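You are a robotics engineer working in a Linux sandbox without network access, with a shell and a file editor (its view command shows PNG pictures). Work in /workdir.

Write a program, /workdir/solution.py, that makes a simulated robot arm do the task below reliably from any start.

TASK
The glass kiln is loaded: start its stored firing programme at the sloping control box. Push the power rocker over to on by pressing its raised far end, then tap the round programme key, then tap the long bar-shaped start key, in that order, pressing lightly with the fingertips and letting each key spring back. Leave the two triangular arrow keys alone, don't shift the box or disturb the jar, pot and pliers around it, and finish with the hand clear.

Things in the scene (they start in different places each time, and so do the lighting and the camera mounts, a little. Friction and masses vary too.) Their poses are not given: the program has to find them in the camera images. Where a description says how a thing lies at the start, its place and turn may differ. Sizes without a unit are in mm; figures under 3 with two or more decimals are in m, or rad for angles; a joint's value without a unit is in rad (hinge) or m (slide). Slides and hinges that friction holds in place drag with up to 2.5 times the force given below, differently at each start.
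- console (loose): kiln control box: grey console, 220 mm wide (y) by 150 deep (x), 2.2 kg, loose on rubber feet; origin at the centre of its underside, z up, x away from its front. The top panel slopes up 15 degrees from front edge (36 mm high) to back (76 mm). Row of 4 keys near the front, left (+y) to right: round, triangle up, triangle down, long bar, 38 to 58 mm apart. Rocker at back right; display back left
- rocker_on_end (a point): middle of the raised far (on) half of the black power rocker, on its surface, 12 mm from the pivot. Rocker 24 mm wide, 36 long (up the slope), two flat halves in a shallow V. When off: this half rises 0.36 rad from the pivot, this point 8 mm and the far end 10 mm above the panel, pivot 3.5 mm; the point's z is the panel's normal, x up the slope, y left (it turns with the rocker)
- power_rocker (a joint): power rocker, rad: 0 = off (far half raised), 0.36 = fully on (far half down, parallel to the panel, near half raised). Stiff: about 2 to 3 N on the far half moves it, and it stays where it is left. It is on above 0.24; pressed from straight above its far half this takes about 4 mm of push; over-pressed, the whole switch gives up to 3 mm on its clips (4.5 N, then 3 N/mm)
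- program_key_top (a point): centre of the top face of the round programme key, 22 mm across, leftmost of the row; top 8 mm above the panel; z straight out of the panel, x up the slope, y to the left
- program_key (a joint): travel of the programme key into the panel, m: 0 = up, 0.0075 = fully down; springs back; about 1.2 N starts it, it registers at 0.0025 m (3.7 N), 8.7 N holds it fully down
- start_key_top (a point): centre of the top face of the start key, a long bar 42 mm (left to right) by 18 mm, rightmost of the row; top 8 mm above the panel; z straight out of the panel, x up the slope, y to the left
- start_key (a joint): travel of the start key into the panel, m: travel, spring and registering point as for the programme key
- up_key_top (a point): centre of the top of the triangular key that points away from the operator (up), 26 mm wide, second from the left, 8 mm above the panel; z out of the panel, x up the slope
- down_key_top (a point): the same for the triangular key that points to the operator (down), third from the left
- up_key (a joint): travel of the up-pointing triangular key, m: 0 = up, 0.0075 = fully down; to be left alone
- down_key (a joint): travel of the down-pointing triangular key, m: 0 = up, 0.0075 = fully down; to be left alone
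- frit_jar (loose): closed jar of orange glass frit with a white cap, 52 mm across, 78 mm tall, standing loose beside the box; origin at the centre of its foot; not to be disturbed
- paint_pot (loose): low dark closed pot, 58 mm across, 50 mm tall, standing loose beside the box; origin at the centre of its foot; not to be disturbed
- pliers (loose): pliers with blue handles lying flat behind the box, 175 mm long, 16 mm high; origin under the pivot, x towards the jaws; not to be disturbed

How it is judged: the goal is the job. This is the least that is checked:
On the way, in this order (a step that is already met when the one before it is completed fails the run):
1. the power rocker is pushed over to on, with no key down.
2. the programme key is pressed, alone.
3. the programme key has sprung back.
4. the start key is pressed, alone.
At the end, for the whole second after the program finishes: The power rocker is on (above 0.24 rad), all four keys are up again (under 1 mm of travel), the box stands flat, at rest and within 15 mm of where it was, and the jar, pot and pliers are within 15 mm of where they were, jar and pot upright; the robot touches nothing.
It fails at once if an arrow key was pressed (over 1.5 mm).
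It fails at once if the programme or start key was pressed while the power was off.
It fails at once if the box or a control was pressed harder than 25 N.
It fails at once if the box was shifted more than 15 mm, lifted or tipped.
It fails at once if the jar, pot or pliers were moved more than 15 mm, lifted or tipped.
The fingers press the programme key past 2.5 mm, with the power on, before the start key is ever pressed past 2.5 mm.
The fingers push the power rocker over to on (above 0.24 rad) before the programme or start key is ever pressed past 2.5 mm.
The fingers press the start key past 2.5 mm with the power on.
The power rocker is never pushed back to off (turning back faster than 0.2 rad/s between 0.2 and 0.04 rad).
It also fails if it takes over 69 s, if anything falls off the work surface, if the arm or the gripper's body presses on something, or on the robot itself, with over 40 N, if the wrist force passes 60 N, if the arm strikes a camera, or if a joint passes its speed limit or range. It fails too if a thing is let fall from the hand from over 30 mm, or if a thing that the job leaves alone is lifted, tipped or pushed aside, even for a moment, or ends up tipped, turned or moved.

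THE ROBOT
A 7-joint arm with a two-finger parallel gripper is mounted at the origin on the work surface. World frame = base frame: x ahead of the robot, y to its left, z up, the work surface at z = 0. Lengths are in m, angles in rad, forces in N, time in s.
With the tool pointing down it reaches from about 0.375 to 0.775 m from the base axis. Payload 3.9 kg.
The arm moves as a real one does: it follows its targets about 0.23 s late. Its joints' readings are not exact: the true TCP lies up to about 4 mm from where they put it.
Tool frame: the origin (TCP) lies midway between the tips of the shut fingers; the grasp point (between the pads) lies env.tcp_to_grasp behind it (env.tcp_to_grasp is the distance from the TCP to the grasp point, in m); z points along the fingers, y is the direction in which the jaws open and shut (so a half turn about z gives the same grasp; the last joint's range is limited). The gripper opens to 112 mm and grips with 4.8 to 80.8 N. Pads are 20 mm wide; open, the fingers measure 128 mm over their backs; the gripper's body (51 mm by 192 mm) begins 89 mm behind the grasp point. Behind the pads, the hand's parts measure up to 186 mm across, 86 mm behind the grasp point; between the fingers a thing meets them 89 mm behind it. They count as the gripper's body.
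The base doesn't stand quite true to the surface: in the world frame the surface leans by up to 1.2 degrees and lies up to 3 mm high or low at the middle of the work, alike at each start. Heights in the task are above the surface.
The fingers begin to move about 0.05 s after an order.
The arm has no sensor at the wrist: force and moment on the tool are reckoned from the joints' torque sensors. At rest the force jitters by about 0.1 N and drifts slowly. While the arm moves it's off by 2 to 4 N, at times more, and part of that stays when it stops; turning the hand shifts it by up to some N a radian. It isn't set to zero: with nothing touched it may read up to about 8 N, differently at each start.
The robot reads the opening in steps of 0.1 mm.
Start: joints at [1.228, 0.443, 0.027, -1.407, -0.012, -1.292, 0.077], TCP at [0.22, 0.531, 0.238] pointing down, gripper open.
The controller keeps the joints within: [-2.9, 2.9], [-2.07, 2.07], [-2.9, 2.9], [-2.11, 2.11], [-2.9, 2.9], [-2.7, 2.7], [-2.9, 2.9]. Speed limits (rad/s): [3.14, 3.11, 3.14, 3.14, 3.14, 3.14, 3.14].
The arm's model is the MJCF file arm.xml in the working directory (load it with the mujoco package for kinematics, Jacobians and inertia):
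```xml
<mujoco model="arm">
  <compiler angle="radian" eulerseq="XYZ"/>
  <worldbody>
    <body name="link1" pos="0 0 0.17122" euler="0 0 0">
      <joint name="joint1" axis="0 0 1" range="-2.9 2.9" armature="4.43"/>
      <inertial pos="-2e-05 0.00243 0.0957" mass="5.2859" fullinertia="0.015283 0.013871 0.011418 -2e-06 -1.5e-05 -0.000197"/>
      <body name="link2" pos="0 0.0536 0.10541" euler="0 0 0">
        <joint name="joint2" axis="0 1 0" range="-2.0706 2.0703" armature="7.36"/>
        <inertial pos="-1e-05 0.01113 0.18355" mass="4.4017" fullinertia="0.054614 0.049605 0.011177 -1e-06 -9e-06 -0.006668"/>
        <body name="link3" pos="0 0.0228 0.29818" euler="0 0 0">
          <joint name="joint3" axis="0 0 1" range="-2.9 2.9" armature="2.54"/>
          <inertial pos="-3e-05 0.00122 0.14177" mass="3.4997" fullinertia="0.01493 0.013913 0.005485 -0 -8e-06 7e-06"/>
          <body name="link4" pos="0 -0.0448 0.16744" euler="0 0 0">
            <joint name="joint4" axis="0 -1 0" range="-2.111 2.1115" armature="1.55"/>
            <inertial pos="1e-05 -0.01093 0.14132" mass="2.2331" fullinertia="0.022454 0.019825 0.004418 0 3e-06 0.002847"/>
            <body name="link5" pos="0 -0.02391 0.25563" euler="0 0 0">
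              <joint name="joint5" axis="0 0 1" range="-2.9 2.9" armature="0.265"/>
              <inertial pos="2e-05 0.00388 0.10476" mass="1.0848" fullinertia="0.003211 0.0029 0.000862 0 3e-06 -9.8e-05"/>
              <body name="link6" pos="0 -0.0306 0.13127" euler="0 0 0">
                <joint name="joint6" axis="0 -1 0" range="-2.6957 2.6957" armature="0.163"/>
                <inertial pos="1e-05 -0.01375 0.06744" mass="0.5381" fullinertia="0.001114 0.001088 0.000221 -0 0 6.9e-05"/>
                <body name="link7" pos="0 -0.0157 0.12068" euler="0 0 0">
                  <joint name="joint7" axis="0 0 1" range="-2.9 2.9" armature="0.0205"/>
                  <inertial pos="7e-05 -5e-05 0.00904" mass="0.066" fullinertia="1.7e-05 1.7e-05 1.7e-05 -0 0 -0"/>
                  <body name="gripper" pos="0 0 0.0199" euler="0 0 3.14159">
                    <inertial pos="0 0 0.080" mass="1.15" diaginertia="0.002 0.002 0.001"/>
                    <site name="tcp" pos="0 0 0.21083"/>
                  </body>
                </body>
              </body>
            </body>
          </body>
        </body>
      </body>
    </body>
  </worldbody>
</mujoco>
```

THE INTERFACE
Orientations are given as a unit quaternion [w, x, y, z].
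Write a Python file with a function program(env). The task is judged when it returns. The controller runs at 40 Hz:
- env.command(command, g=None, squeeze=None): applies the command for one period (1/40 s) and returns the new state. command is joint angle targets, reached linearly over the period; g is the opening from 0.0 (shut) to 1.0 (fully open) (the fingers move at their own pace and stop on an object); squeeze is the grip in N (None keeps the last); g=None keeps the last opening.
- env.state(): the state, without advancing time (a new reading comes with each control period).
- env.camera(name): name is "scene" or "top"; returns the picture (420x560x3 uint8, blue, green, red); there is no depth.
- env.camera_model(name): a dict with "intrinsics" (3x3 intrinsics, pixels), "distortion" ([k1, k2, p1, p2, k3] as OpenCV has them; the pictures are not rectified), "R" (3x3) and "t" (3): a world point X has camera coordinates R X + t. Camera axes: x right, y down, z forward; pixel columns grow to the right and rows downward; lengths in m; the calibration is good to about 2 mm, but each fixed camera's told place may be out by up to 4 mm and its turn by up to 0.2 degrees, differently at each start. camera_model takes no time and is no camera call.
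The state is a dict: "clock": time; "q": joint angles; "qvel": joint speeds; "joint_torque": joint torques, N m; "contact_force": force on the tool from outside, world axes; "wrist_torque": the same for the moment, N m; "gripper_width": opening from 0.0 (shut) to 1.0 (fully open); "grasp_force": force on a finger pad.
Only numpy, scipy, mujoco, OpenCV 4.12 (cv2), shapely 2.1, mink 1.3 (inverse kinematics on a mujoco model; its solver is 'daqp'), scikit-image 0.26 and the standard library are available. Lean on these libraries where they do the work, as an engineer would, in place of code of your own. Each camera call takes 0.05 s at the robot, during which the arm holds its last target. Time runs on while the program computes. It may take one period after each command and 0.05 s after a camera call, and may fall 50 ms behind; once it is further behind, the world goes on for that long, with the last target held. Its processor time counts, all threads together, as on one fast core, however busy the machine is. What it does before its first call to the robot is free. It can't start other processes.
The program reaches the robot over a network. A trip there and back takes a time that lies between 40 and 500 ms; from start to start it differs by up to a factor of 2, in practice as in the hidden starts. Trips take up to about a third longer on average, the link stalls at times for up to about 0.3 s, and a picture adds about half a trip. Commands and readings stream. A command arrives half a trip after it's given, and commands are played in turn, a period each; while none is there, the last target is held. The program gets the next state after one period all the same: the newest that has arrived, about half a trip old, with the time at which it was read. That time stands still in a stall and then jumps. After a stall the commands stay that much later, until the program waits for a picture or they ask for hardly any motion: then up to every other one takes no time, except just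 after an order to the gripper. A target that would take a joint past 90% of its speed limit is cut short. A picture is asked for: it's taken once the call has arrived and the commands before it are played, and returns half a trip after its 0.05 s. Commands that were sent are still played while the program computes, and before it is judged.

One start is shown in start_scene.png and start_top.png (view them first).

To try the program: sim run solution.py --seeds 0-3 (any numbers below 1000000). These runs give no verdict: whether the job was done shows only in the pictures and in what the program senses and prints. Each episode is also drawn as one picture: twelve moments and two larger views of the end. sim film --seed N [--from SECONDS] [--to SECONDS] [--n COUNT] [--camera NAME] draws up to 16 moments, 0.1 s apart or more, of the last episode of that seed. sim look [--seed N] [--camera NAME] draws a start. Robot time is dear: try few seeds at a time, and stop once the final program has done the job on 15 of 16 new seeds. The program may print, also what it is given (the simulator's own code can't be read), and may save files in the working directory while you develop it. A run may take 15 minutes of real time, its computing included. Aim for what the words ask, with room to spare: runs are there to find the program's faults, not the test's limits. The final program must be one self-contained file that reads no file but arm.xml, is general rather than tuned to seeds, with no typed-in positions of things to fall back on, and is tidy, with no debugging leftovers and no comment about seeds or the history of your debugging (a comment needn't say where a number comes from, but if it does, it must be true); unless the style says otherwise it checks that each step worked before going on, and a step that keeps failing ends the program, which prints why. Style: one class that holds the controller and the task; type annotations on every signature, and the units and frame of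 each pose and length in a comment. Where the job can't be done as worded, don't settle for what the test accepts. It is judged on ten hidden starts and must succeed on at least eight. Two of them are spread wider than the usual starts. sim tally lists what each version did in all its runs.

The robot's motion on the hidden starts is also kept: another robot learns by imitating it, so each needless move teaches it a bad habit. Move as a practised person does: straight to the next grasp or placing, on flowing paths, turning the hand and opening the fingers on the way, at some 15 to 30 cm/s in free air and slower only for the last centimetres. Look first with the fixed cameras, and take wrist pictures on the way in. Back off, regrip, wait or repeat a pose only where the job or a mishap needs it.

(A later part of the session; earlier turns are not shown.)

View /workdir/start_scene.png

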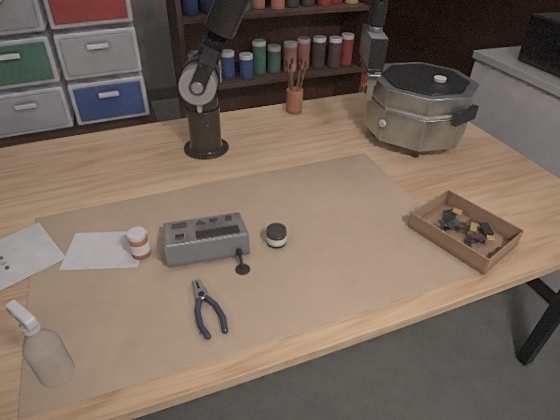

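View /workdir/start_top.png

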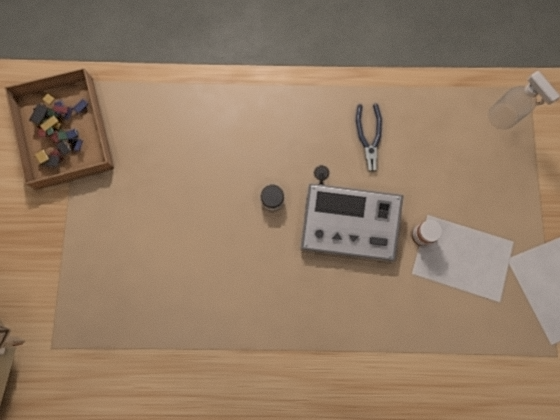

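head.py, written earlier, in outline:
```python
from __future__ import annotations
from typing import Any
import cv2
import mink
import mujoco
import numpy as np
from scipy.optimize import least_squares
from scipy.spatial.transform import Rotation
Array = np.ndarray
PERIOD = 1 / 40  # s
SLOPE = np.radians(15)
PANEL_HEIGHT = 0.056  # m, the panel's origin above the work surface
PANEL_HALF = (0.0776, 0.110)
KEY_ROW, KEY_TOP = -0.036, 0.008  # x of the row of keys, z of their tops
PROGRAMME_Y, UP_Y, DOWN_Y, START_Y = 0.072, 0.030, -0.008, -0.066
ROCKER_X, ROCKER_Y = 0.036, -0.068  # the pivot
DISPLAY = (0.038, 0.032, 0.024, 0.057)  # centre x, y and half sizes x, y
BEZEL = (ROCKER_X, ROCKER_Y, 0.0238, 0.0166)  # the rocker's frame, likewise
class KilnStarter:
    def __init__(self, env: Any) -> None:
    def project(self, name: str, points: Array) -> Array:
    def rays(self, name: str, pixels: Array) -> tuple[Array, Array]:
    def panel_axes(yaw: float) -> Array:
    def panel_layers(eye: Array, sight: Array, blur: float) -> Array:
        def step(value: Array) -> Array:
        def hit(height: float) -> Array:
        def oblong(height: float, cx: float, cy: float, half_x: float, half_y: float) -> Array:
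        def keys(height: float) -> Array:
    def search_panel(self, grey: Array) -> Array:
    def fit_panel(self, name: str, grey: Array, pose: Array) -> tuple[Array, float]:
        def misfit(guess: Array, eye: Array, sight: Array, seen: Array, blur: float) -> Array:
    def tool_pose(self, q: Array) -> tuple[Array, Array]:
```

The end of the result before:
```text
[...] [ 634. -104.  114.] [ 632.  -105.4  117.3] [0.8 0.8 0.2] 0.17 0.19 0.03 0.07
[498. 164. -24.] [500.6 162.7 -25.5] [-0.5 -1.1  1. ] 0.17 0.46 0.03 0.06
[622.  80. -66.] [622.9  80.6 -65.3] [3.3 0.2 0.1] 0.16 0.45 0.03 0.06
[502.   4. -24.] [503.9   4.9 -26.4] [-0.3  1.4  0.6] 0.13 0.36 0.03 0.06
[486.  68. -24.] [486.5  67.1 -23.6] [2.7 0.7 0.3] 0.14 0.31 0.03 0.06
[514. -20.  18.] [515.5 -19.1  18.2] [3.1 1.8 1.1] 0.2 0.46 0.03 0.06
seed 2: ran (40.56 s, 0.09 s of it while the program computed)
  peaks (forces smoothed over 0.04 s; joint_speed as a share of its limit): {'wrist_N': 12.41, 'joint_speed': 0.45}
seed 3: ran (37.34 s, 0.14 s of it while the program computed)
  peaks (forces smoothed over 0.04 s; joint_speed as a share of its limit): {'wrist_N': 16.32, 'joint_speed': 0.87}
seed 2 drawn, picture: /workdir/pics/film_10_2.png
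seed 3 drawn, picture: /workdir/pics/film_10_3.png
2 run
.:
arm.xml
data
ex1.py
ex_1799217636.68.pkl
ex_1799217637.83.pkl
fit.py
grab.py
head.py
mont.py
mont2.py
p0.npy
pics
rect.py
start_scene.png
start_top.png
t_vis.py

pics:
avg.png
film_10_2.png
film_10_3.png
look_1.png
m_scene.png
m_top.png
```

```bash
cd /workdir; python -c "import matplotlib" ; cat > v1.py <<'E'
import pickle,glob,cv2,numpy as np
from head import *
class Env:
    def __init__(s,c,st): s.c=c;s.st=st
    def camera_model(s,n): return s.c[n]
    def state(s): return s.st
rows=[]
for f in sorted(glob.glob('ex_*.pkl')):
    log,pics,cams,O,A=pickle.load(open(f,'rb'));k=KilnStarter(Env(cams,log[0][3]))
    for j,n in enumerate(('top','scene')):
        r=[]
        for P in [pics[i] for i in(1,2,3,4,6)]:
            uv=k.project(n,k.tool_pose(P[2]['q'])[0]);x,y=uv.round().astype(int)
            im=cv2.resize(cv2.getRectSubPix(P[j],(100,100),(float(x),float(y-10))),None,fx=4,fy=4,interpolation=cv2.INTER_CUBIC)
            cv2.circle(im,tuple(((uv-[x,y-10])*4+200).astype(int).tolist()),2,(0,255,0),-1);r.append(im)
        rows.append(np.hstack(r))
    print(f)
    for i,(tag,x,m,s) in enumerate(log):
        if i%(4 if tag in'rps' else 12)==0: print(tag,i,round(s['clock'],2),((x-O)@A*1e3).round(1),((m-O)@A*1e3).round(1),(s['contact_force']@A).round(1)) if (tag not in 'rps' or (m-O)@A[:,2]<.016) else 0
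cv2.imwrite('pics/v.png',np.vstack(rows))
E
python v1.py
```

View /workdir/pics/v.png

View /workdir/pics/film_10_3.png

```text
ex_1799217636.68.pkl
m 0 0.53 [-511.1 -178.5  325.2] [-511.1 -178.5  325.2] [0.2 0.9 1.5]
m 12 0.82 [-507.2 -177.8  323.1] [-511.1 -178.5  325.2] [0.1 1.  1.5]
m 24 1.12 [-486.9 -173.8  312.3] [-509.1 -179.2  323.7] [-0.3  1.5  0.6]
m 36 1.43 [-443.8 -165.4  289.4] [-491.2 -175.3  314.2] [-0.4  1.   0.1]
m 48 1.72 [-378.2 -152.5  254.6] [-453.5 -167.4  294.3] [-0.8 -0.4  1. ]
m 60 2.02 [-295.9 -136.4  210.9] [-391.3 -154.5  261.2] [-1.   0.5 -0.6]
m 72 2.33 [-205.9 -118.8  163. ] [-312.6 -138.3  219.4] [-0.6  0.4 -0.4]
m 84 2.62 [-118.5 -101.7  116.6] [-226.1 -120.2  177.3] [-1.5 -1.1  0.6]
m 96 2.92 [-43.6 -87.1  76.8] [-135.2 -102.   130.6] [-0.6  0.1 -0.8]
m 108 3.23 [ 11.2 -76.4  47.7] [-57.7 -90.1  88.2] [ 0.6 -0.3 -0.5]
m 120 3.52 [ 42.6 -70.2  31.1] [  1.  -80.7  56.5] [-0.   0.1  0. ]
m 132 3.83 [ 53.3 -68.1  25.3] [ 37.1 -73.   36.9] [-0.8  0.1  0.2]
h 144 4.12 [ 54. -68.  25.] [ 50.9 -69.   26.9] [-0.5 -0.6  1.1]
h 156 4.42 [ 54. -68.  25.] [ 53.6 -68.1  25.2] [-0.9 -1.1  1. ]
h 168 4.72 [ 54. -68.  25.] [ 53.9 -68.   25.1] [-1.  -1.2  1.1]
r 288 8.21 [ 54.  -68.   14.1] [ 54.  -68.   15.7] [-0.1 -0.5  0.3]
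r 292 8.31 [ 54.  -68.   13.7] [ 54.  -68.   15.3] [-0.1 -0.3  0.5]
r 296 8.41 [ 54.  -68.   13.3] [ 54. -68.  15.] [ 0.3 -0.1  0.4]
r 300 8.5 [ 54.  -68.   12.9] [ 54.  -68.   14.6] [-0.2 -0.6  0.1]
r 304 8.61 [ 54.  -68.   12.5] [ 54.  -68.   14.2] [-0.4 -0.  -0.2]
r 308 8.71 [ 54.  -68.   12.1] [ 54.  -68.   13.7] [-0.6 -0.   0.1]
r 312 8.8 [ 54.  -68.   11.7] [ 53.9 -68.   13.4] [-0.9 -0.1  0.3]
r 316 8.91 [ 54.  -68.   11.3] [ 53.9 -68.   12.9] [-1.1 -0.2  0.2]
r 320 9.01 [ 54.  -68.   10.9] [ 54.  -68.   12.5] [-0.9  0.3  0.1]
r 324 9.11 [ 54.  -68.   10.5] [ 54.  -68.   12.1] [-1.3  0.2  0.2]
r 328 9.21 [ 54.  -68.   10.1] [ 54.  -68.   11.7] [-1.  -0.3  0.4]
r 332 9.3 [ 54.  -68.    9.7] [ 54.  -68.   11.4] [-1.2 -0.2  0.7]
r 336 9.4 [ 54.  -68.    9.3] [ 53.9 -68.   11. ] [-1.1 -0.4  0.2]
r 340 9.51 [ 54.  -68.    8.9] [ 54.  -68.   10.5] [-1.1 -0.2  0.5]
r 344 9.61 [ 54.  -68.    8.5] [ 54.  -68.   10.1] [-1.  -0.3  0.5]
r 348 9.71 [ 54.  -68.    8.1] [ 54.  -68.    9.7] [-0.8 -0.3  0.7]
r 352 9.81 [ 54.  -68.    7.7] [ 54.  -68.    9.3] [-0.9 -0.1  0.5]
r 356 9.89 [ 54.  -68.    7.3] [ 54. -68.   9.] [-0.7 -0.2  0.7]
r 360 10.01 [ 54.  -68.    6.9] [ 53.9 -68.    8.5] [-0.7 -0.1  1.1]
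r 364 10.11 [ 54.  -68.    6.5] [ 54.  -68.    8.1] [-1.1  0.2  0.7]
r 368 10.21 [ 54.  -68.    6.1] [ 54.  -68.    7.8] [-0.8 -0.1  1.1]
r 372 10.31 [ 54.  -68.    5.7] [ 54.  -67.9   7.5] [-0.7 -0.6  2.6]
r 376 10.41 [ 54.  -68.    5.3] [ 54.  -67.9   7.2] [-1.  -0.9  3.8]
r 380 10.51 [ 54.  -68.    4.9] [ 54.1 -67.9   6.8] [-0.5 -1.4  4.5]
r 384 10.61 [ 54.  -68.    4.5] [ 54.2 -67.9   6.4] [-0.3 -1.   4.4]
r 388 10.7 [ 54.  -68.    4.1] [ 54.3 -67.9   5.9] [ 0.5 -1.   4.1]
r 392 10.8 [ 54.  -68.    3.7] [ 54.3 -67.9   5.5] [ 1.2 -0.9  4.3]
r 396 10.91 [ 54.  -68.    3.3] [ 54.4 -67.9   5.1] [ 1.9 -0.9  4.8]
r 400 11.01 [ 54.  -68.    2.9] [ 54.4 -67.9   4.7] [ 2.4 -0.6  4.5]
r 404 11.08 [ 54.  -68.    2.5] [ 54.4 -67.9   4.3] [ 3.  -0.5  4.5]
r 408 11.21 [ 54.  -68.    2.1] [ 54.3 -67.9   3.8] [ 3.  -0.4  4.4]
r 412 11.31 [ 54.  -68.    1.7] [ 54.2 -67.9   3.4] [ 2.8 -0.5  3.8]
r 416 11.41 [ 54.  -68.    1.3] [ 54.  -67.9   3. ] [ 3.2 -0.4  3.8]
r 420 11.51 [ 54.  -68.    0.9] [ 53.9 -67.9   2.6] [ 2.4 -0.5  3.4]
r 424 11.6 [ 54.  -68.    0.5] [ 54.  -67.9   2.2] [ 2.4 -0.6  3.5]
r 428 11.71 [ 54.  -68.    0.1] [ 54.  -67.9   1.8] [ 2.2 -0.5  4.1]
r 432 11.81 [ 54.  -68.   -0.3] [ 54.  -67.9   1.5] [ 2.3 -0.7  4.2]
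r 436 11.91 [ 54.  -68.   -0.7] [ 54.  -67.9   1.1] [ 2.1 -0.5  4.7]
r 440 12.01 [ 54.  -68.   -1.1] [ 54.  -67.9   0.8] [ 2.  -0.7  5.8]
r 444 12.11 [ 54.  -68.   -1.5] [ 54.  -67.8   0.5] [ 1.9 -0.7  6.8]
r 448 12.21 [ 54.  -68.   -1.9] [ 54.  -67.8   0.2] [ 1.5 -1.   7.6]
r 452 12.3 [ 54.  -68.   -2.3] [ 54.  -67.8  -0.1] [ 1.8 -1.1  8.2]
r 456 12.4 [ 54.  -68.   -2.7] [ 54.  -67.8  -0.4] [ 2.  -1.4  9.4]
r 460 12.51 [ 54.  -68.   -3.1] [ 54.  -67.8  -0.8] [ 1.3 -1.9 10.1]
r 464 12.61 [ 54.  -68.   -3.2] [ 54.  -67.8  -1.1] [ 1.1 -1.5 10.7]
r 468 12.7 [ 54.  -68.   -3.2] [ 54.  -67.8  -1.4] [ 1.3 -2.3 11.6]
r 472 12.8 [ 54.  -68.   -3.2] [ 54.  -67.8  -1.7] [ 1.1 -2.4 12.7]
r 476 12.91 [ 54.  -68.   -3.2] [ 54.  -67.8  -1.9] [ 0.5 -2.7 15. ]
r 480 12.99 [ 54.  -68.   -3.2] [ 54.  -67.8  -1.9] [ 0.4 -3.  15.2]
r 484 13.1 [ 54.  -68.   -3.2] [ 54.  -67.8  -1.9] [ 0.3 -3.2 15.7]
r 488 13.21 [ 54.  -68.   -3.2] [ 54.  -67.8  -1.9] [ 0.2 -3.2 15.9]
r 492 13.31 [ 54.  -68.   -3.2] [ 54.1 -67.8  -1.9] [ 0.1 -3.2 15.9]
m 504 14.08 [ 54.  -68.   10.8] [ 54.  -67.8  -1.9] [ 0.1 -3.2 15.8]
m 516 14.39 [ 54. -68.  30.] [ 54.6 -69.    1.5] [-1.4  4.6  1.8]
m 528 14.7 [ 46.6 -56.4  29.3] [ 55.1 -69.6  24.4] [-1.8 -0.4 -0.2]
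m 540 15.0 [12.5 -3.5 26.3] [ 50.1 -57.1  33.3] [ 0.4 -1.7 -0.3]
m 552 15.29 [-24.6  54.3  23. ] [ 23.1 -14.   29.8] [ 0.3 -0.5 -0.1]
m 564 15.6 [-36.  72.  22.] [-14.9  44.4  25.9] [-1.3 -0.1  1.1]
h 576 15.89 [-36.  72.  22.] [-33.3  69.   23.5] [ 0.6 -0.3  0.1]
h 588 16.2 [-36.  72.  22.] [-35.5  71.8  22.5] [ 0.8 -0.7  0.2]
h 600 16.5 [-36.  72.  22.] [-35.9  72.   22.1] [ 0.8 -0.9  0.6]
p 684 19.07 [-36.   72.   14.1] [-36.7  72.2  15.7] [0.2 0.8 0. ]
p 688 19.18 [-36.   72.   13.7] [-36.4  72.1  15.2] [0.2 0.4 0. ]
p 692 19.27 [-36.   72.   13.3] [-36.2  72.   14.7] [0.1 0.1 0.7]
p 696 19.38 [-36.   72.   12.9] [-36.1  72.   14.3] [ 0.2 -0.   0.8]
p 700 19.48 [-36.   72.   12.5] [-36.1  72.   13.9] [0.4 0.1 0.7]
p 704 19.57 [-36.   72.   12.1] [-36.1  72.   13.5] [ 0.5 -0.   0.4]
p 708 19.68 [-36.   72.   11.7] [-36.1  72.   13.1] [0.5 0.2 0.8]
p 712 19.77 [-36.   72.   11.3] [-36.1  72.   12.7] [0.7 0.2 0.7]
p 716 19.88 [-36.   72.   10.9] [-36.1  72.   12.3] [0.4 0.9 1.1]
p 720 19.97 [-36.   72.   10.5] [-36.1  72.   11.9] [-0.2  0.6  1.3]
p 724 20.07 [-36.   72.   10.1] [-36.1  72.   11.5] [-0.5  0.5  1.3]
p 728 20.18 [-36.   72.    9.7] [-36.1  72.   11.1] [-0.1  0.3  1.3]
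p 732 20.27 [-36.   72.    9.3] [-36.1  72.   10.7] [ 0.  -0.4  1.1]
p 736 20.36 [-36.   72.    8.9] [-36.1  72.   10.4] [-0.6 -0.4  1.2]
p 740 20.48 [-36.   72.    8.5] [-36.1  72.    9.9] [-0.7 -0.2  0.5]
p 744 20.57 [-36.   72.    8.1] [-36.1  72.    9.5] [-0.5 -0.1  0.7]
p 748 20.68 [-36.   72.    7.7] [-36.1  72.    9.1] [-0.6 -0.1  1. ]
p 752 20.77 [-36.   72.    7.3] [-36.1  72.    8.7] [-0.4 -0.4  0.9]
p 756 20.87 [-36.   72.    6.9] [-36.1  72.    8.3] [-0.5 -0.   0.8]
p 760 20.98 [-36.   72.    6.5] [-36.1  72.    7.9] [-0.6  0.1  0.6]
p 764 21.07 [-36.   72.    6.1] [-36.1  72.    7.5] [-0.5 -0.   0.7]
p 768 21.17 [-36.   72.    5.7] [-36.1  72.    7.2] [-0.5 -0.5  1.9]
p 772 21.27 [-36.   72.    5.3] [-36.1  72.    6.9] [-0.6 -0.8  2.2]
p 776 21.37 [-36.   72.    4.9] [-36.1  72.    6.5] [-0.3 -0.5  2.7]
p 780 21.48 [-36.   72.    4.5] [-36.1  72.    6.1] [-0.2 -0.7  3.2]
p 784 21.57 [-36.   72.    4.1] [-36.1  72.    5.7] [-0.2 -0.8  3.5]
p 788 21.68 [-36.   72.    3.7] [-36.1  72.    5.3] [-0.3 -1.   3.9]
p 792 21.77 [-36.   72.    3.3] [-36.1  72.    4.9] [-0.2 -0.8  4.7]
p 796 21.87 [-36.   72.    3.1] [-36.1  72.    4.5] [-0.4 -0.8  5.1]
p 800 21.97 [-36.   72.    3.1] [-36.1  72.    4.1] [-0.5 -0.8  5.6]
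p 804 22.07 [-36.   72.    3.1] [-36.1  72.    3.7] [-0.7 -1.   5.5]
p 808 22.18 [-36.   72.    3.1] [-36.1  72.    3.4] [-0.5 -1.   5.8]
p 812 22.27 [-36.   72.    3.1] [-36.1  72.    3.3] [-0.7 -1.   6. ]
p 816 22.38 [-36.   72.    3.1] [-36.1  72.    3.2] [-0.8 -0.9  6.3]
p 820 22.48 [-36.   72.    3.1] [-36.1  72.    3.2] [-0.9 -1.   6.3]
p 824 22.57 [-36.   72.    3.1] [-36.1  72.    3.2] [-0.9 -1.   6.3]
m 828 22.68 [-36.   72.    3.2] [-36.1  72.    3.1] [-0.9 -1.3  6.4]
m 840 22.98 [-36.   72.   20.7] [-36.1  72.    3.1] [-1.1 -0.9  6.6]
m 852 23.27 [-36.   71.9  30. ] [-32.8  68.1  10.2] [ 0.   0.8 -1. ]
m 864 23.57 [-36.   51.   28.8] [-34.6  71.2  27.4] [-0.5 -0.2 -1.4]
m 876 23.88 [-36.   -7.7  25.4] [-37.4  54.6  29. ] [-0.   0.6  0.5]
m 888 24.17 [-36.  -57.1  22.5] [-40.    5.8  27.3] [ 0.1 -0.3 -0. ]
h 900 24.46 [-36. -66.  22.] [-40.6 -44.4  25.5] [ 0.2 -0.  -0.6]
h 912 24.77 [-36. -66.  22.] [-36.4 -64.1  22.9] [-0.2 -0.2 -0.3]
h 924 25.07 [-36. -66.  22.] [-35.5 -66.1  21.8] [-1.3  0.7 -0.1]
h 936 25.38 [-36. -66.  22.] [-35.9 -66.   22. ] [-1.3  0.5 -0. ]
s 1016 27.88 [-36.  -66.   14.2] [-36.  -66.   15.6] [ 0.8 -0.9 -1. ]
s 1020 27.97 [-36.  -66.   13.8] [-36.  -66.   15.2] [ 0.8 -1.  -0.4]
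s 1024 28.07 [-36.  -66.   13.4] [-36.  -66.   14.8] [ 0.6 -1.3 -0.5]
s 1028 28.16 [-36. -66.  13.] [-36.  -66.   14.5] [ 0.3 -1.1 -0.4]
s 1032 28.27 [-36.  -66.   12.6] [-36. -66.  14.] [ 0.6 -1.1 -0.4]
s 1036 28.38 [-36.  -66.   12.2] [-36.  -66.   13.6] [ 0.7 -0.7 -0.6]
s 1040 28.46 [-36.  -66.   11.8] [-36.  -66.   13.3] [ 0.3 -0.3 -0.5]
s 1044 28.57 [-36.  -66.   11.4] [-36.  -66.   12.8] [ 0.3 -0.2 -0.5]
s 1048 28.67 [-36. -66.  11.] [-36.  -66.   12.4] [ 0.2 -0.2 -0.2]
s 1052 28.76 [-36.  -66.   10.6] [-36.  -66.   12.1] [-0.1  0.  -0.2]
s 1056 28.88 [-36.  -66.   10.2] [-36.  -66.   11.6] [-0.1  0.2 -0.4]
s 1060 28.98 [-36.  -66.    9.8] [-36.  -66.   11.2] [ 0.1  0.  -0.4]
s 1064 29.07 [-36.  -66.    9.4] [-36.  -66.   10.8] [ 0.   0.2 -0.3]
s 1068 29.17 [-36. -66.   9.] [-36.  -66.   10.4] [-0.4  0.4 -0.1]
s 1072 29.27 [-36.  -66.    8.6] [-36. -66.  10.] [-0.3 -0.2 -0.1]
s 1076 29.37 [-36.  -66.    8.2] [-36.  -66.    9.6] [-0.5 -0.2  0.2]
s 1080 29.48 [-36.  -66.    7.8] [-36.  -66.    9.2] [-0.3  0.2  0.3]
s 1084 29.57 [-36.  -66.    7.4] [-36.  -66.    8.8] [-0.3  0.6  0.5]
s 1088 29.67 [-36. -66.   7.] [-36.  -66.    8.4] [-0.2  1.   0.6]
s 1092 29.77 [-36.  -66.    6.6] [-36. -66.   8.] [-0.4  0.8  0.6]
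s 1096 29.87 [-36.  -66.    6.2] [-36.  -66.    7.6] [-0.5  0.7  1. ]
s 1100 29.98 [-36.  -66.    5.8] [-36.  -66.    7.3] [-0.5  0.5  2.4]
s 1104 30.07 [-36.  -66.    5.4] [-36. -66.   7.] [-0.2  0.4  3.1]
s 1108 30.18 [-36. -66.   5.] [-36.  -66.    6.6] [-0.1  0.2  3.6]
s 1112 30.27 [-36.  -66.    4.6] [-36.  -66.    6.1] [0.  0.1 3.5]
s 1116 30.38 [-36.  -66.    4.2] [-36.1 -66.    5.7] [-0.2  0.3  3.4]
s 1120 30.48 [-36.  -66.    3.8] [-36.1 -66.    5.3] [-0.  -0.2  3.8]
s 1124 30.57 [-36.  -66.    3.4] [-36.1 -66.    4.9] [-0.5 -0.7  4.2]
s 1128 30.68 [-36. -66.   3.] [-36.1 -66.    4.5] [-0.8 -0.6  4.6]
s 1132 30.77 [-36. -66.   3.] [-36.1 -66.    4.2] [-0.7 -0.7  5.2]
s 1136 30.87 [-36. -66.   3.] [-36.1 -66.    3.8] [-1.  -0.9  5.6]
s 1140 30.97 [-36. -66.   3.] [-36.1 -66.    3.4] [-1.  -0.8  6.4]
s 1144 31.07 [-36. -66.   3.] [-36.1 -66.    3.2] [-1.2 -0.9  6.4]
s 1148 31.17 [-36. -66.   3.] [-36.1 -66.    3.1] [-1.1 -0.9  6.5]
s 1152 31.27 [-36. -66.   3.] [-36.1 -66.    3.1] [-1.3 -0.8  6.5]
s 1156 31.37 [-36. -66.   3.] [-36.1 -66.    3.1] [-1.5 -1.   6.5]
s 1160 31.47 [-36. -66.   3.] [-36.1 -66.    3. ] [-1.5 -0.8  6.5]
m 1164 31.57 [-36.  -66.    3.8] [-36.1 -66.    3. ] [-1.5 -0.8  6.6]
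m 1176 31.86 [-36.  -66.   33.8] [-36.1 -66.    3. ] [-1.6 -0.8  6.7]
m 1188 32.17 [-36.  -66.   84.2] [-33.1 -70.   23.8] [-0.7  0.  -1.1]
m 1200 32.48 [-36. -66. 100.] [-33.3 -67.4  72.5] [-0.2 -0.4 -0.1]
h 1212 32.77 [-36. -66. 100.] [-35.6 -66.2  96.6] [0.3 0.2 0.5]
m 1224 33.54 [-36.  -65.2 100.1] [-36.5 -65.9 100. ] [-0.2  0.9  0.2]
m 1236 33.84 [-36.  -27.5 106.1] [-36.1 -64.7 101.1] [-0.5  0.6 -0.3]
m 1248 34.15 [-36.   72.3 121.9] [-33.5 -33.  109.7] [-0.3 -1.2  0.4]
m 1260 34.45 [-36.  183.7 139.5] [-30.8  56.2 125.2] [-0.2 -0.4 -0.5]
m 1272 34.75 [-36.  243.9 149. ] [-30.4 169.4 145.5] [-0.5  0.4  1.5]
h 1284 35.05 [-36. 250. 150.] [-46.5 202.6 125.1] [-3.5  2.5  6.4]
h 1296 35.35 [-36. 250. 150.] [136.3 191.5 146.8] [-3.   5.1 -8.1]
ex_1799217637.83.pkl
m 0 0.6 [776.2  75.1 -19.7] [776.2  75.1 -19.7] [-0.5  0.1 -1.9]
m 12 0.9 [771.2  74.1 -19.4] [776.2  75.1 -19.7] [-0.2  0.1 -1.7]
m 24 1.2 [745.3  69.  -17.8] [774.3  75.4 -19.9] [ 0.4  0.7 -1.2]
m 36 1.5 [690.2  58.1 -14.4] [753.8  70.7 -18.5] [-0.7  0.6 -2.1]
m 48 1.8 [606.4  41.5  -9.2] [707.6  61.1 -15.5] [-0.4  1.2 -1.7]
m 60 2.1 [501.2  20.6  -2.7] [632.9  45.6 -10.7] [ 0.2  0.9 -2.2]
m 72 2.4 [386.1  -2.2   4.4] [534.4  25.2  -3.9] [-0.3 -0.8 -1.4]
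m 84 2.7 [274.4 -24.3  11.3] [422.    5.2   5.6] [-0.7  0.3 -0.8]
m 96 3.0 [178.7 -43.3  17.3] [308.  -19.1  13.5] [-0.2  0.5 -0.7]
m 108 3.3 [108.7 -57.2  21.6] [206.2 -38.1  20.4] [-0.2  0.1 -1.1]
m 120 3.6 [ 68.6 -65.1  24.1] [127.9 -52.7  25.2] [-0.8 -0.7 -0.8]
m 132 3.89 [ 54.8 -67.8  24.9] [ 80.1 -62.   27.8] [-0.4 -0.4 -1.8]
h 144 4.2 [ 54. -68.  25.] [ 58.4 -66.8  27.1] [ 0.8  0.6 -0.8]
h 156 4.5 [ 54. -68.  25.] [ 54.4 -67.9  25.3] [ 0.6 -2.1 -0.7]
h 168 4.8 [ 54. -68.  25.] [ 54.2 -68.1  25.1] [ 0.3 -2.3 -0.3]
r 288 8.39 [ 54.  -68.   14.1] [ 54.  -68.   15.6] [ 0.  -0.1 -1.3]
r 292 8.49 [ 54.  -68.   13.7] [ 54.  -68.   15.2] [-0.5 -0.5 -1.3]
r 296 8.59 [ 54.  -68.   13.3] [ 54.  -68.   14.8] [-0.6 -0.2 -1.6]
r 300 8.69 [ 54.  -68.   12.9] [ 54.  -68.   14.4] [-0.6  0.2 -1.4]
r 304 8.78 [ 54.  -68.   12.5] [ 54.  -68.   14.1] [-0.9 -0.1 -1.7]
r 308 8.88 [ 54.  -68.   12.1] [ 53.9 -68.   13.7] [-0.9 -0.4 -1.4]
r 312 8.98 [ 54.  -68.   11.7] [ 54.2 -68.1  13.2] [-1.  -0.8 -1.6]
r 316 9.09 [ 54.  -68.   11.3] [ 54.1 -68.1  12.8] [-0.7 -0.5 -1.5]
r 320 9.19 [ 54.  -68.   10.9] [ 54.1 -68.1  12.4] [-1.1 -0.2 -1.5]
r 324 9.29 [ 54.  -68.   10.5] [ 54.1 -68.1  12. ] [-1.3 -0.2 -1.7]
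r 328 9.39 [ 54.  -68.   10.1] [ 54.1 -68.1  11.6] [-1.  -0.2 -1.5]
r 332 9.48 [ 54.  -68.    9.7] [ 54.1 -68.1  11.3] [-0.7  0.2 -1.3]
r 336 9.58 [ 54.  -68.    9.3] [ 54.1 -68.1  10.9] [-0.8  0.3 -1.2]
r 340 9.62 [ 54.  -68.    8.9] [ 54.1 -68.   10.7] [-0.6  0.4 -1.1]
r 344 9.79 [ 54.  -68.    8.5] [ 54. -68.  10.] [-0.4  0.2 -0.8]
r 348 9.89 [ 54.  -68.    8.1] [ 54.  -68.    9.7] [-0.5  0.3 -1.5]
r 352 9.99 [ 54.  -68.    7.7] [ 54.  -68.    9.4] [-0.7  0.3 -1.4]
r 356 10.08 [ 54.  -68.    7.3] [ 54.  -68.    9.2] [-0.6  0.2 -1.5]
r 360 10.18 [ 54.  -68.    6.9] [ 54.  -68.    8.8] [-1.   0.4 -1.6]
r 364 10.29 [ 54.  -68.    6.5] [ 54.  -68.    8.4] [-1.   0.2 -1.9]
r 368 10.39 [ 54.  -68.    6.1] [ 54. -68.   8.] [-0.8  0.2 -1.7]
r 372 10.49 [ 54.  -68.    5.7] [ 53.9 -68.    7.6] [-1.2  0.6 -2.1]
r 376 10.59 [ 54.  -68.    5.3] [ 53.9 -68.    7.2] [-1.2  0.4 -1.7]
r 380 10.69 [ 54.  -68.    4.9] [ 53.9 -67.9   6.8] [-1.  -0.3 -1.5]
r 384 10.79 [ 54.  -68.    4.5] [ 53.9 -68.    6.4] [-1.  -0.1 -1.1]
r 388 10.88 [ 54.  -68.    4.1] [ 53.9 -68.    6.2] [-1.   0.4 -0.2]
r 392 10.99 [ 54.  -68.    3.7] [ 53.9 -68.1   6. ] [-1.7  0.6  1.5]
r 396 11.08 [ 54.  -68.    3.3] [ 54.  -68.    5.7] [-1.   0.4  1.8]
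r 400 11.19 [ 54.  -68.    2.9] [ 54.1 -68.    5.1] [0.2 0.2 2.2]
r 404 11.29 [ 54.  -68.    2.5] [ 54.2 -68.    4.6] [0.7 0.3 2.6]
r 408 11.39 [ 54.  -68.    2.1] [ 54.5 -68.1   4. ] [0.5 1.2 2.5]
r 412 11.49 [ 54.  -68.    1.7] [ 54.5 -68.    3.5] [0.9 1.2 2.5]
r 416 11.59 [ 54.  -68.    1.3] [ 54.6 -68.    3.1] [1.8 1.  2.2]
r 420 11.69 [ 54.  -68.    0.9] [ 54.6 -68.    2.7] [2.1 1.  2.5]
r 424 11.79 [ 54.  -68.    0.5] [ 54.6 -68.    2.3] [3.  0.3 2.9]
r 428 11.89 [ 54.  -68.    0.1] [ 54.5 -68.1   1.9] [2.8 0.4 2.7]
r 432 11.97 [ 54.  -68.   -0.3] [ 54.4 -68.1   1.6] [2.7 0.2 3. ]
r 436 12.09 [ 54.  -68.   -0.7] [ 54.2 -68.1   1.1] [ 2.7 -0.1  2.6]
r 440 12.19 [ 54.  -68.   -1.1] [ 54.1 -68.2   0.7] [ 3.1 -0.4  2.3]
r 444 12.29 [ 54.  -68.   -1.5] [ 54.  -68.1   0.4] [ 2.4 -0.9  2.1]
r 448 12.38 [ 54.  -68.   -1.9] [ 54.  -68.1   0.1] [ 3.3 -0.9  3.6]
r 452 12.49 [ 54.  -68.   -2.3] [ 53.9 -68.1  -0.1] [ 3.7 -1.1  3.9]
r 456 12.59 [ 54.  -68.   -2.7] [ 54.  -68.2  -0.4] [ 2.9 -0.2  4.4]
r 460 12.69 [ 54.  -68.   -3.1] [ 54.  -68.2  -0.7] [2.4 0.5 5.8]
r 464 12.78 [ 54.  -68.   -3.5] [ 54.  -68.2  -0.9] [2.9 0.5 6.1]
r 468 12.88 [ 54.  -68.   -3.9] [ 54.  -68.2  -1.2] [3.1 0.8 7. ]
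r 472 12.98 [ 54. -68.  -4.] [ 54.  -68.2  -1.4] [3.2 1.  7.5]
r 476 13.09 [ 54. -68.  -4.] [ 54.  -68.2  -1.7] [3.5 0.9 8.3]
r 480 13.19 [ 54. -68.  -4.] [ 54.  -68.2  -2. ] [3.5 1.4 9. ]
r 484 13.29 [ 54. -68.  -4.] [ 54.  -68.2  -2.2] [4.  1.2 9.8]
r 488 13.39 [ 54. -68.  -4.] [ 54.  -68.2  -2.3] [ 4.   1.5 10.2]
r 492 13.49 [ 54. -68.  -4.] [ 54.  -68.2  -2.4] [ 3.9  1.6 10.3]
r 496 13.59 [ 54. -68.  -4.] [ 54.  -68.2  -2.4] [ 4.   1.9 10.3]
r 500 13.69 [ 54. -68.  -4.] [ 54.  -68.2  -2.4] [ 4.   1.6 10.4]
m 504 14.37 [ 54.  -68.   -3.5] [ 54.  -68.2  -2.4] [ 4.1  1.5 10.2]
m 516 14.67 [ 54.  -68.   20.6] [ 54.  -68.2  -2.4] [ 4.1  1.3 10.4]
m 528 14.97 [ 53.8 -67.7  30. ] [ 56.3 -67.8   4.2] [ 0.7 -1.2 -3. ]
m 540 15.27 [ 37.8 -42.8  28.6] [ 55.1 -68.5  25.7] [-0.6 -0.3 -2.4]
m 552 15.57 [-1.4 18.2 25.1] [ 44.2 -52.1  29.5] [ 1.7 -0.8 -1.3]
m 564 15.86 [-31.6  65.2  22.4] [11.2 -2.  26.7] [ 0.5 -0.8 -1.2]
h 576 16.17 [-36.  72.  22.] [-24.1  52.6  23.8] [-0.9 -0.6 -1.7]
h 588 16.47 [-36.  72.  22.] [-34.8  70.   22.2] [-0.3 -1.2 -2.3]
h 600 16.75 [-36.  72.  22.] [-35.6  71.5  21.9] [-0.2 -1.  -2.3]
h 612 17.07 [-36.  72.  22.] [-35.9  71.9  22. ] [-0.3 -0.8 -2.6]
p 700 19.85 [-36.   72.   13.3] [-36.9  72.9  15.7] [ 0.2 -0.4 -2.2]
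p 704 19.95 [-36.   72.   12.9] [-37.   73.   15.3] [ 0.2 -1.  -2.4]
p 708 20.05 [-36.   72.   12.5] [-36.8  72.8  14.8] [-0.  -0.5 -2.8]
p 712 20.14 [-36.   72.   12.1] [-36.5  72.5  14.4] [ 0.  -0.2 -2.7]
p 716 20.23 [-36.   72.   11.7] [-36.4  72.4  14. ] [ 0.2 -0.2 -3. ]
p 720 20.35 [-36.   72.   11.3] [-36.3  72.3  13.5] [-0.2  0.2 -2.9]
p 724 20.45 [-36.   72.   10.9] [-36.  72.  13.] [-0.3  0.1 -2.7]
p 728 20.55 [-36.   72.   10.5] [-36.   72.   12.6] [-0.6 -0.  -2.8]
p 732 20.65 [-36.   72.   10.1] [-36.   72.   12.2] [-0.4 -0.1 -2.8]
p 736 20.75 [-36.   72.    9.7] [-36.   72.   11.8] [-0.4  0.1 -2.8]
p 740 20.85 [-36.   72.    9.3] [-36.   72.   11.4] [-0.5  0.1 -2.6]
p 744 20.95 [-36.   72.    8.9] [-36.  72.  11.] [-0.3  0.  -2.7]
p 748 21.05 [-36.   72.    8.5] [-36.   72.   10.6] [ 0.2 -0.4 -2.8]
p 752 21.15 [-36.   72.    8.1] [-36.   72.   10.2] [-0.1 -0.3 -2.7]
p 756 21.25 [-36.   72.    7.7] [-36.   72.    9.8] [ 0.2 -0.1 -2.7]
p 760 21.34 [-36.   72.    7.3] [-36.   72.    9.5] [ 0.1 -0.3 -2.7]
p 764 21.45 [-36.   72.    6.9] [-36.  72.   9.] [ 0.  -0.3 -2.7]
p 768 21.55 [-36.   72.    6.5] [-36.   72.    8.6] [-0.  -0.5 -2.4]
p 772 21.64 [-36.   72.    6.1] [-36.   72.    8.3] [-0.3 -0.4 -2.1]
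p 776 21.75 [-36.   72.    5.7] [-36.   72.    7.8] [ 0.1 -0.2 -2.1]
p 780 21.85 [-36.   72.    5.3] [-36.   72.    7.4] [-0.5 -0.2 -2.1]
p 784 21.94 [-36.   72.    4.9] [-36.   72.    7.1] [-1.  -0.2 -1.8]
p 788 22.05 [-36.   72.    4.5] [-36.   72.    6.6] [-1.4 -0.3 -2.1]
p 792 22.15 [-36.   72.    4.1] [-36.   72.    6.2] [-0.7 -0.3 -1.7]
p 796 22.25 [-36.   72.    3.7] [-36.   72.    5.8] [-0.6 -0.5 -1.6]
p 800 22.35 [-36.   72.    3.3] [-36.   72.    5.4] [-0.6 -0.5 -1.7]
p 804 22.45 [-36.   72.    2.9] [-36.  72.   5.] [-1.  -0.2 -1.6]
p 808 22.54 [-36.   72.    2.5] [-36.   72.    4.7] [-1.4  0.1 -1.6]
p 812 22.65 [-36.   72.    2.1] [-36.   72.    4.2] [-1.2  0.4 -1.8]
p 816 22.75 [-36.   72.    1.7] [-36.   72.    3.8] [-1.4  0.2 -1.3]
p 820 22.85 [-36.   72.    1.3] [-36.   72.    3.4] [-1.1  0.2 -1.6]
p 824 22.95 [-36.   72.    0.9] [-36.   72.    3.1] [-0.7 -0.1 -0.1]
p 828 23.05 [-36.   72.    0.5] [-36.   72.    2.8] [-0.3  0.4  0.5]
p 832 23.15 [-36.   72.    0.1] [-36.   72.    2.4] [-0.2  0.5  1.1]
p 836 23.25 [-36.   72.   -0.3] [-36.  72.   2.] [0.4 0.1 1.5]
p 840 23.33 [-36.   72.   -0.7] [-36.   72.    1.7] [0.7 0.2 1.8]
p 844 23.45 [-36.  72.  -1.] [-36.   72.    1.2] [0.3 1.1 2.3]
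p 848 23.55 [-36.  72.  -1.] [-36.   72.    0.8] [0.8 0.9 2.8]
p 852 23.65 [-36.  72.  -1.] [-36.   72.    0.4] [1.3 0.5 3. ]
p 856 23.75 [-36.  72.  -1.] [-36.  72.   0.] [1.6 0.5 3.6]
p 860 23.85 [-36.  72.  -1.] [-36.   72.   -0.4] [0.5 1.6 4.4]
p 864 23.95 [-36.  72.  -1.] [-36.   72.   -0.6] [1.6 0.6 4.9]
p 868 24.05 [-36.  72.  -1.] [-36.   72.   -0.8] [1.6 0.5 4.9]
p 872 24.15 [-36.  72.  -1.] [-36.   72.   -0.8] [1.5 0.5 5. ]
m 876 24.24 [-36.  72.  -1.] [-36.   72.   -0.8] [1.7 0.4 5. ]
m 888 24.55 [-36.   72.   16.9] [-36.   72.   -0.8] [1.5 0.4 5. ]
m 900 24.85 [-36.  72.  30.] [-34.6  72.1   3.3] [-2.1  0.3 -0.9]
m 912 25.06 [-36.   54.5  29. ] [-33.4  70.3  20.1] [-0.2 -0.3 -3.3]
m 924 25.45 [-36.   -2.4  25.7] [-37.1  68.1  32.2] [ 0.5  0.9 -3.8]
m 936 25.75 [-36.  -54.6  22.7] [-40.3  36.3  32.9] [-0.2  0.7 -1.4]
h 948 26.05 [-36. -66.  22.] [-42.  -20.3  29.6] [-0.9 -0.1 -1.7]
h 960 26.35 [-36. -66.  22.] [-40.5 -56.7  25.9] [-0.3  0.4 -2.4]
h 972 26.65 [-36. -66.  22.] [-37.3 -64.5  23.3] [-1.7  2.1 -2. ]
h 984 26.95 [-36. -66.  22.] [-36.5 -65.6  22.4] [-1.6  2.1 -1.2]
s 1068 29.64 [-36.  -66.   13.9] [-36.1 -66.   15.8] [-1.2  0.7 -0.6]
s 1072 29.74 [-36.  -66.   13.5] [-35.8 -66.2  15.4] [-1.1  0.6 -0.6]
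s 1076 29.84 [-36.  -66.   13.1] [-35.6 -66.3  15. ] [-1.   1.  -0.8]
s 1080 29.94 [-36.  -66.   12.7] [-35.6 -66.4  14.7] [-1.1  1.1 -0.8]
s 1084 30.04 [-36.  -66.   12.3] [-35.7 -66.3  14.4] [-1.   1.2 -0.3]
s 1088 30.14 [-36.  -66.   11.9] [-35.8 -66.2  13.5] [-0.9  0.3 -1.1]
s 1092 30.24 [-36.  -66.   11.5] [-35.8 -66.1  12.9] [-0.7  0.3 -1. ]
s 1096 30.34 [-36.  -66.   11.1] [-35.9 -66.   12.6] [-0.5  0.3 -0.8]
s 1100 30.44 [-36.  -66.   10.7] [-36.  -66.   12.3] [-0.6  0.4 -0.8]
s 1104 30.54 [-36.  -66.   10.3] [-36. -66.  12.] [-0.6  0.4 -1.3]
s 1108 30.63 [-36.  -66.    9.9] [-36.1 -66.   11.8] [-0.5  0.7 -1.2]
s 1112 30.63 [-36.  -66.    9.5] [-36.1 -66.   11.8] [-0.5  0.7 -1.2]
s 1116 30.63 [-36.  -66.    9.1] [-36.1 -66.   11.8] [-0.5  0.7 -1.2]
s 1120 30.93 [-36.  -66.    8.7] [-35.8 -66.2  10.8] [-0.9  0.4 -1. ]
s 1124 31.04 [-36.  -66.    8.3] [-35.7 -66.3  10.6] [-0.9  0.6 -1.1]
s 1128 31.13 [-36.  -66.    7.9] [-35.8 -66.2  10. ] [-1.   0.6 -1.2]
s 1132 31.24 [-36.  -66.    7.5] [-35.8 -66.1   9.4] [-1.   0.5 -1.2]
s 1136 31.34 [-36.  -66.    7.1] [-35.9 -66.1   9.2] [-1.   0.2 -1.3]
s 1140 31.44 [-36.  -66.    6.7] [-35.9 -66.    8.9] [-0.7 -0.1 -1.4]
s 1144 31.53 [-36.  -66.    6.3] [-36.  -66.    8.7] [-0.7 -0.2 -1.7]
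s 1148 31.64 [-36.  -66.    5.9] [-36.  -66.    8.4] [-0.5 -0.3 -1.7]
s 1152 31.74 [-36.  -66.    5.5] [-36.1 -66.    8.1] [-0.4 -0.4 -1.4]
s 1156 31.84 [-36.  -66.    5.1] [-36.1 -66.    7.8] [-0.3 -0.4 -1.9]
s 1160 31.94 [-36.  -66.    4.7] [-36.2 -65.9   7.5] [ 0.  -0.2 -1.6]
s 1164 32.04 [-36.  -66.    4.3] [-36.1 -66.1   7.2] [ 0.1 -0.1 -1.5]
s 1168 32.14 [-36.  -66.    3.9] [-36.1 -65.9   6.2] [-0.6 -0.2 -2. ]
s 1172 32.24 [-36.  -66.    3.5] [-35.7 -66.1   5.5] [-0.1 -0.2 -1.9]
s 1176 32.34 [-36.  -66.    3.1] [-35.6 -66.3   5.2] [-0.4 -0.4 -1.9]
s 1180 32.44 [-36.  -66.    2.7] [-35.6 -66.3   4.9] [-0.1  0.1 -2. ]
s 1184 32.48 [-36.  -66.    2.3] [-35.7 -66.3   4.9] [ 0.   0.3 -1.8]
s 1188 32.64 [-36.  -66.    1.9] [-35.8 -66.2   4.4] [-0.1  0.5 -1.9]
s 1192 32.74 [-36.  -66.    1.5] [-35.8 -66.2   4.1] [ 0.   0.5 -1.7]
s 1196 32.84 [-36.  -66.    1.1] [-35.9 -66.2   3.9] [ 0.3  0.3 -1.7]
s 1200 32.93 [-36.  -66.    0.7] [-35.9 -66.2   3.5] [ 0.1  0.2 -1.2]
s 1204 33.04 [-36.  -66.    0.3] [-36.  -66.1   2.8] [ 1.8 -0.9  0.6]
s 1208 33.13 [-36.  -66.   -0.1] [-35.9 -66.2   2.4] [0.2 0.7 0.6]
s 1212 33.24 [-36.  -66.   -0.5] [-35.9 -66.2   2. ] [0.1 0.9 1.3]
s 1216 33.34 [-36.  -66.   -0.9] [-35.9 -66.2   1.7] [0.3 0.9 1.6]
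s 1220 33.44 [-36.  -66.   -1.3] [-35.9 -66.2   1.3] [0.2 0.6 1.6]
s 1224 33.54 [-36.  -66.   -1.7] [-35.9 -66.2   0.9] [0.9 0.8 1.8]
s 1228 33.64 [-36.  -66.   -2.1] [-35.9 -66.2   0.6] [0.9 0.6 2.6]
s 1232 33.73 [-36.  -66.   -2.5] [-35.9 -66.1   0.2] [0.7 0.6 3.3]
s 1236 33.83 [-36.  -66.   -2.5] [-35.9 -66.2  -0.2] [0.9 0.4 3.7]
s 1240 33.93 [-36.  -66.   -2.5] [-35.9 -66.1  -0.6] [0.7 0.5 3.8]
s 1244 34.04 [-36.  -66.   -2.5] [-35.9 -66.2  -1. ] [0.6 0.1 4.1]
s 1248 34.14 [-36.  -66.   -2.5] [-35.9 -66.2  -1.3] [0.6 0.2 4.4]
s 1252 34.24 [-36.  -66.   -2.5] [-35.9 -66.2  -1.6] [0.6 0.3 4.6]
s 1256 34.34 [-36.  -66.   -2.5] [-35.9 -66.2  -1.8] [0.7 0.2 4.7]
s 1260 34.43 [-36.  -66.   -2.5] [-35.9 -66.1  -1.9] [ 0.7 -0.2  4.9]
s 1264 34.47 [-36.  -66.   -2.5] [-35.9 -66.1  -1.9] [ 0.6 -0.1  4.8]
m 1272 34.74 [-36.  -66.    3.4] [-35.9 -66.2  -2. ] [0.8 0.2 4.7]
m 1284 35.04 [-36.  -66.   48.7] [-35.9 -66.1  -1.7] [-1.6 -0.8  3.3]
m 1296 35.33 [-36.  -66.   94.1] [-32.5 -67.1  24.6] [-1.3 -0.8 -3.6]
h 1308 35.64 [-36. -66. 100.] [-32.7 -68.6  74.4] [-0.5 -1.5 -1.6]
h 1320 35.94 [-36. -66. 100.] [-34.9 -66.8  94.7] [-0.7 -0.9 -2.5]
m 1332 36.83 [-36.  -59.9 101. ] [-36.  -65.9 100. ] [ 0.6  0.6 -2.8]
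m 1344 37.12 [-36.    0.3 110.5] [-35.4 -62.3 101.9] [ 0.7 -1.5 -2.4]
m 1356 37.42 [-36.  111.7 128.1] [-35.2 -20.1 108. ] [ 0.9 -1.8 -3.2]
m 1368 37.59 [-36.  211.5 143.9] [-36.2  28.5 116.8] [-2.2 -1.2 -1.1]
m 1380 38.02 [-36.  249.2 149.9] [-36.4 146.6 136.7] [-0.7 -2.  -2.6]
h 1392 38.33 [-36. 250. 150.] [-36.8 214.8 147. ] [ 0.5 -0.4 -2.2]
h 1404 38.62 [-36. 250. 150.] [-36.8 247.4 150.3] [ 0.1 -0.6 -1.8]
Traceback (most recent call last):
  File "<string>", line 1, in <module>
    import matplotlib
ModuleNotFoundError: No module named 'matplotlib'
```

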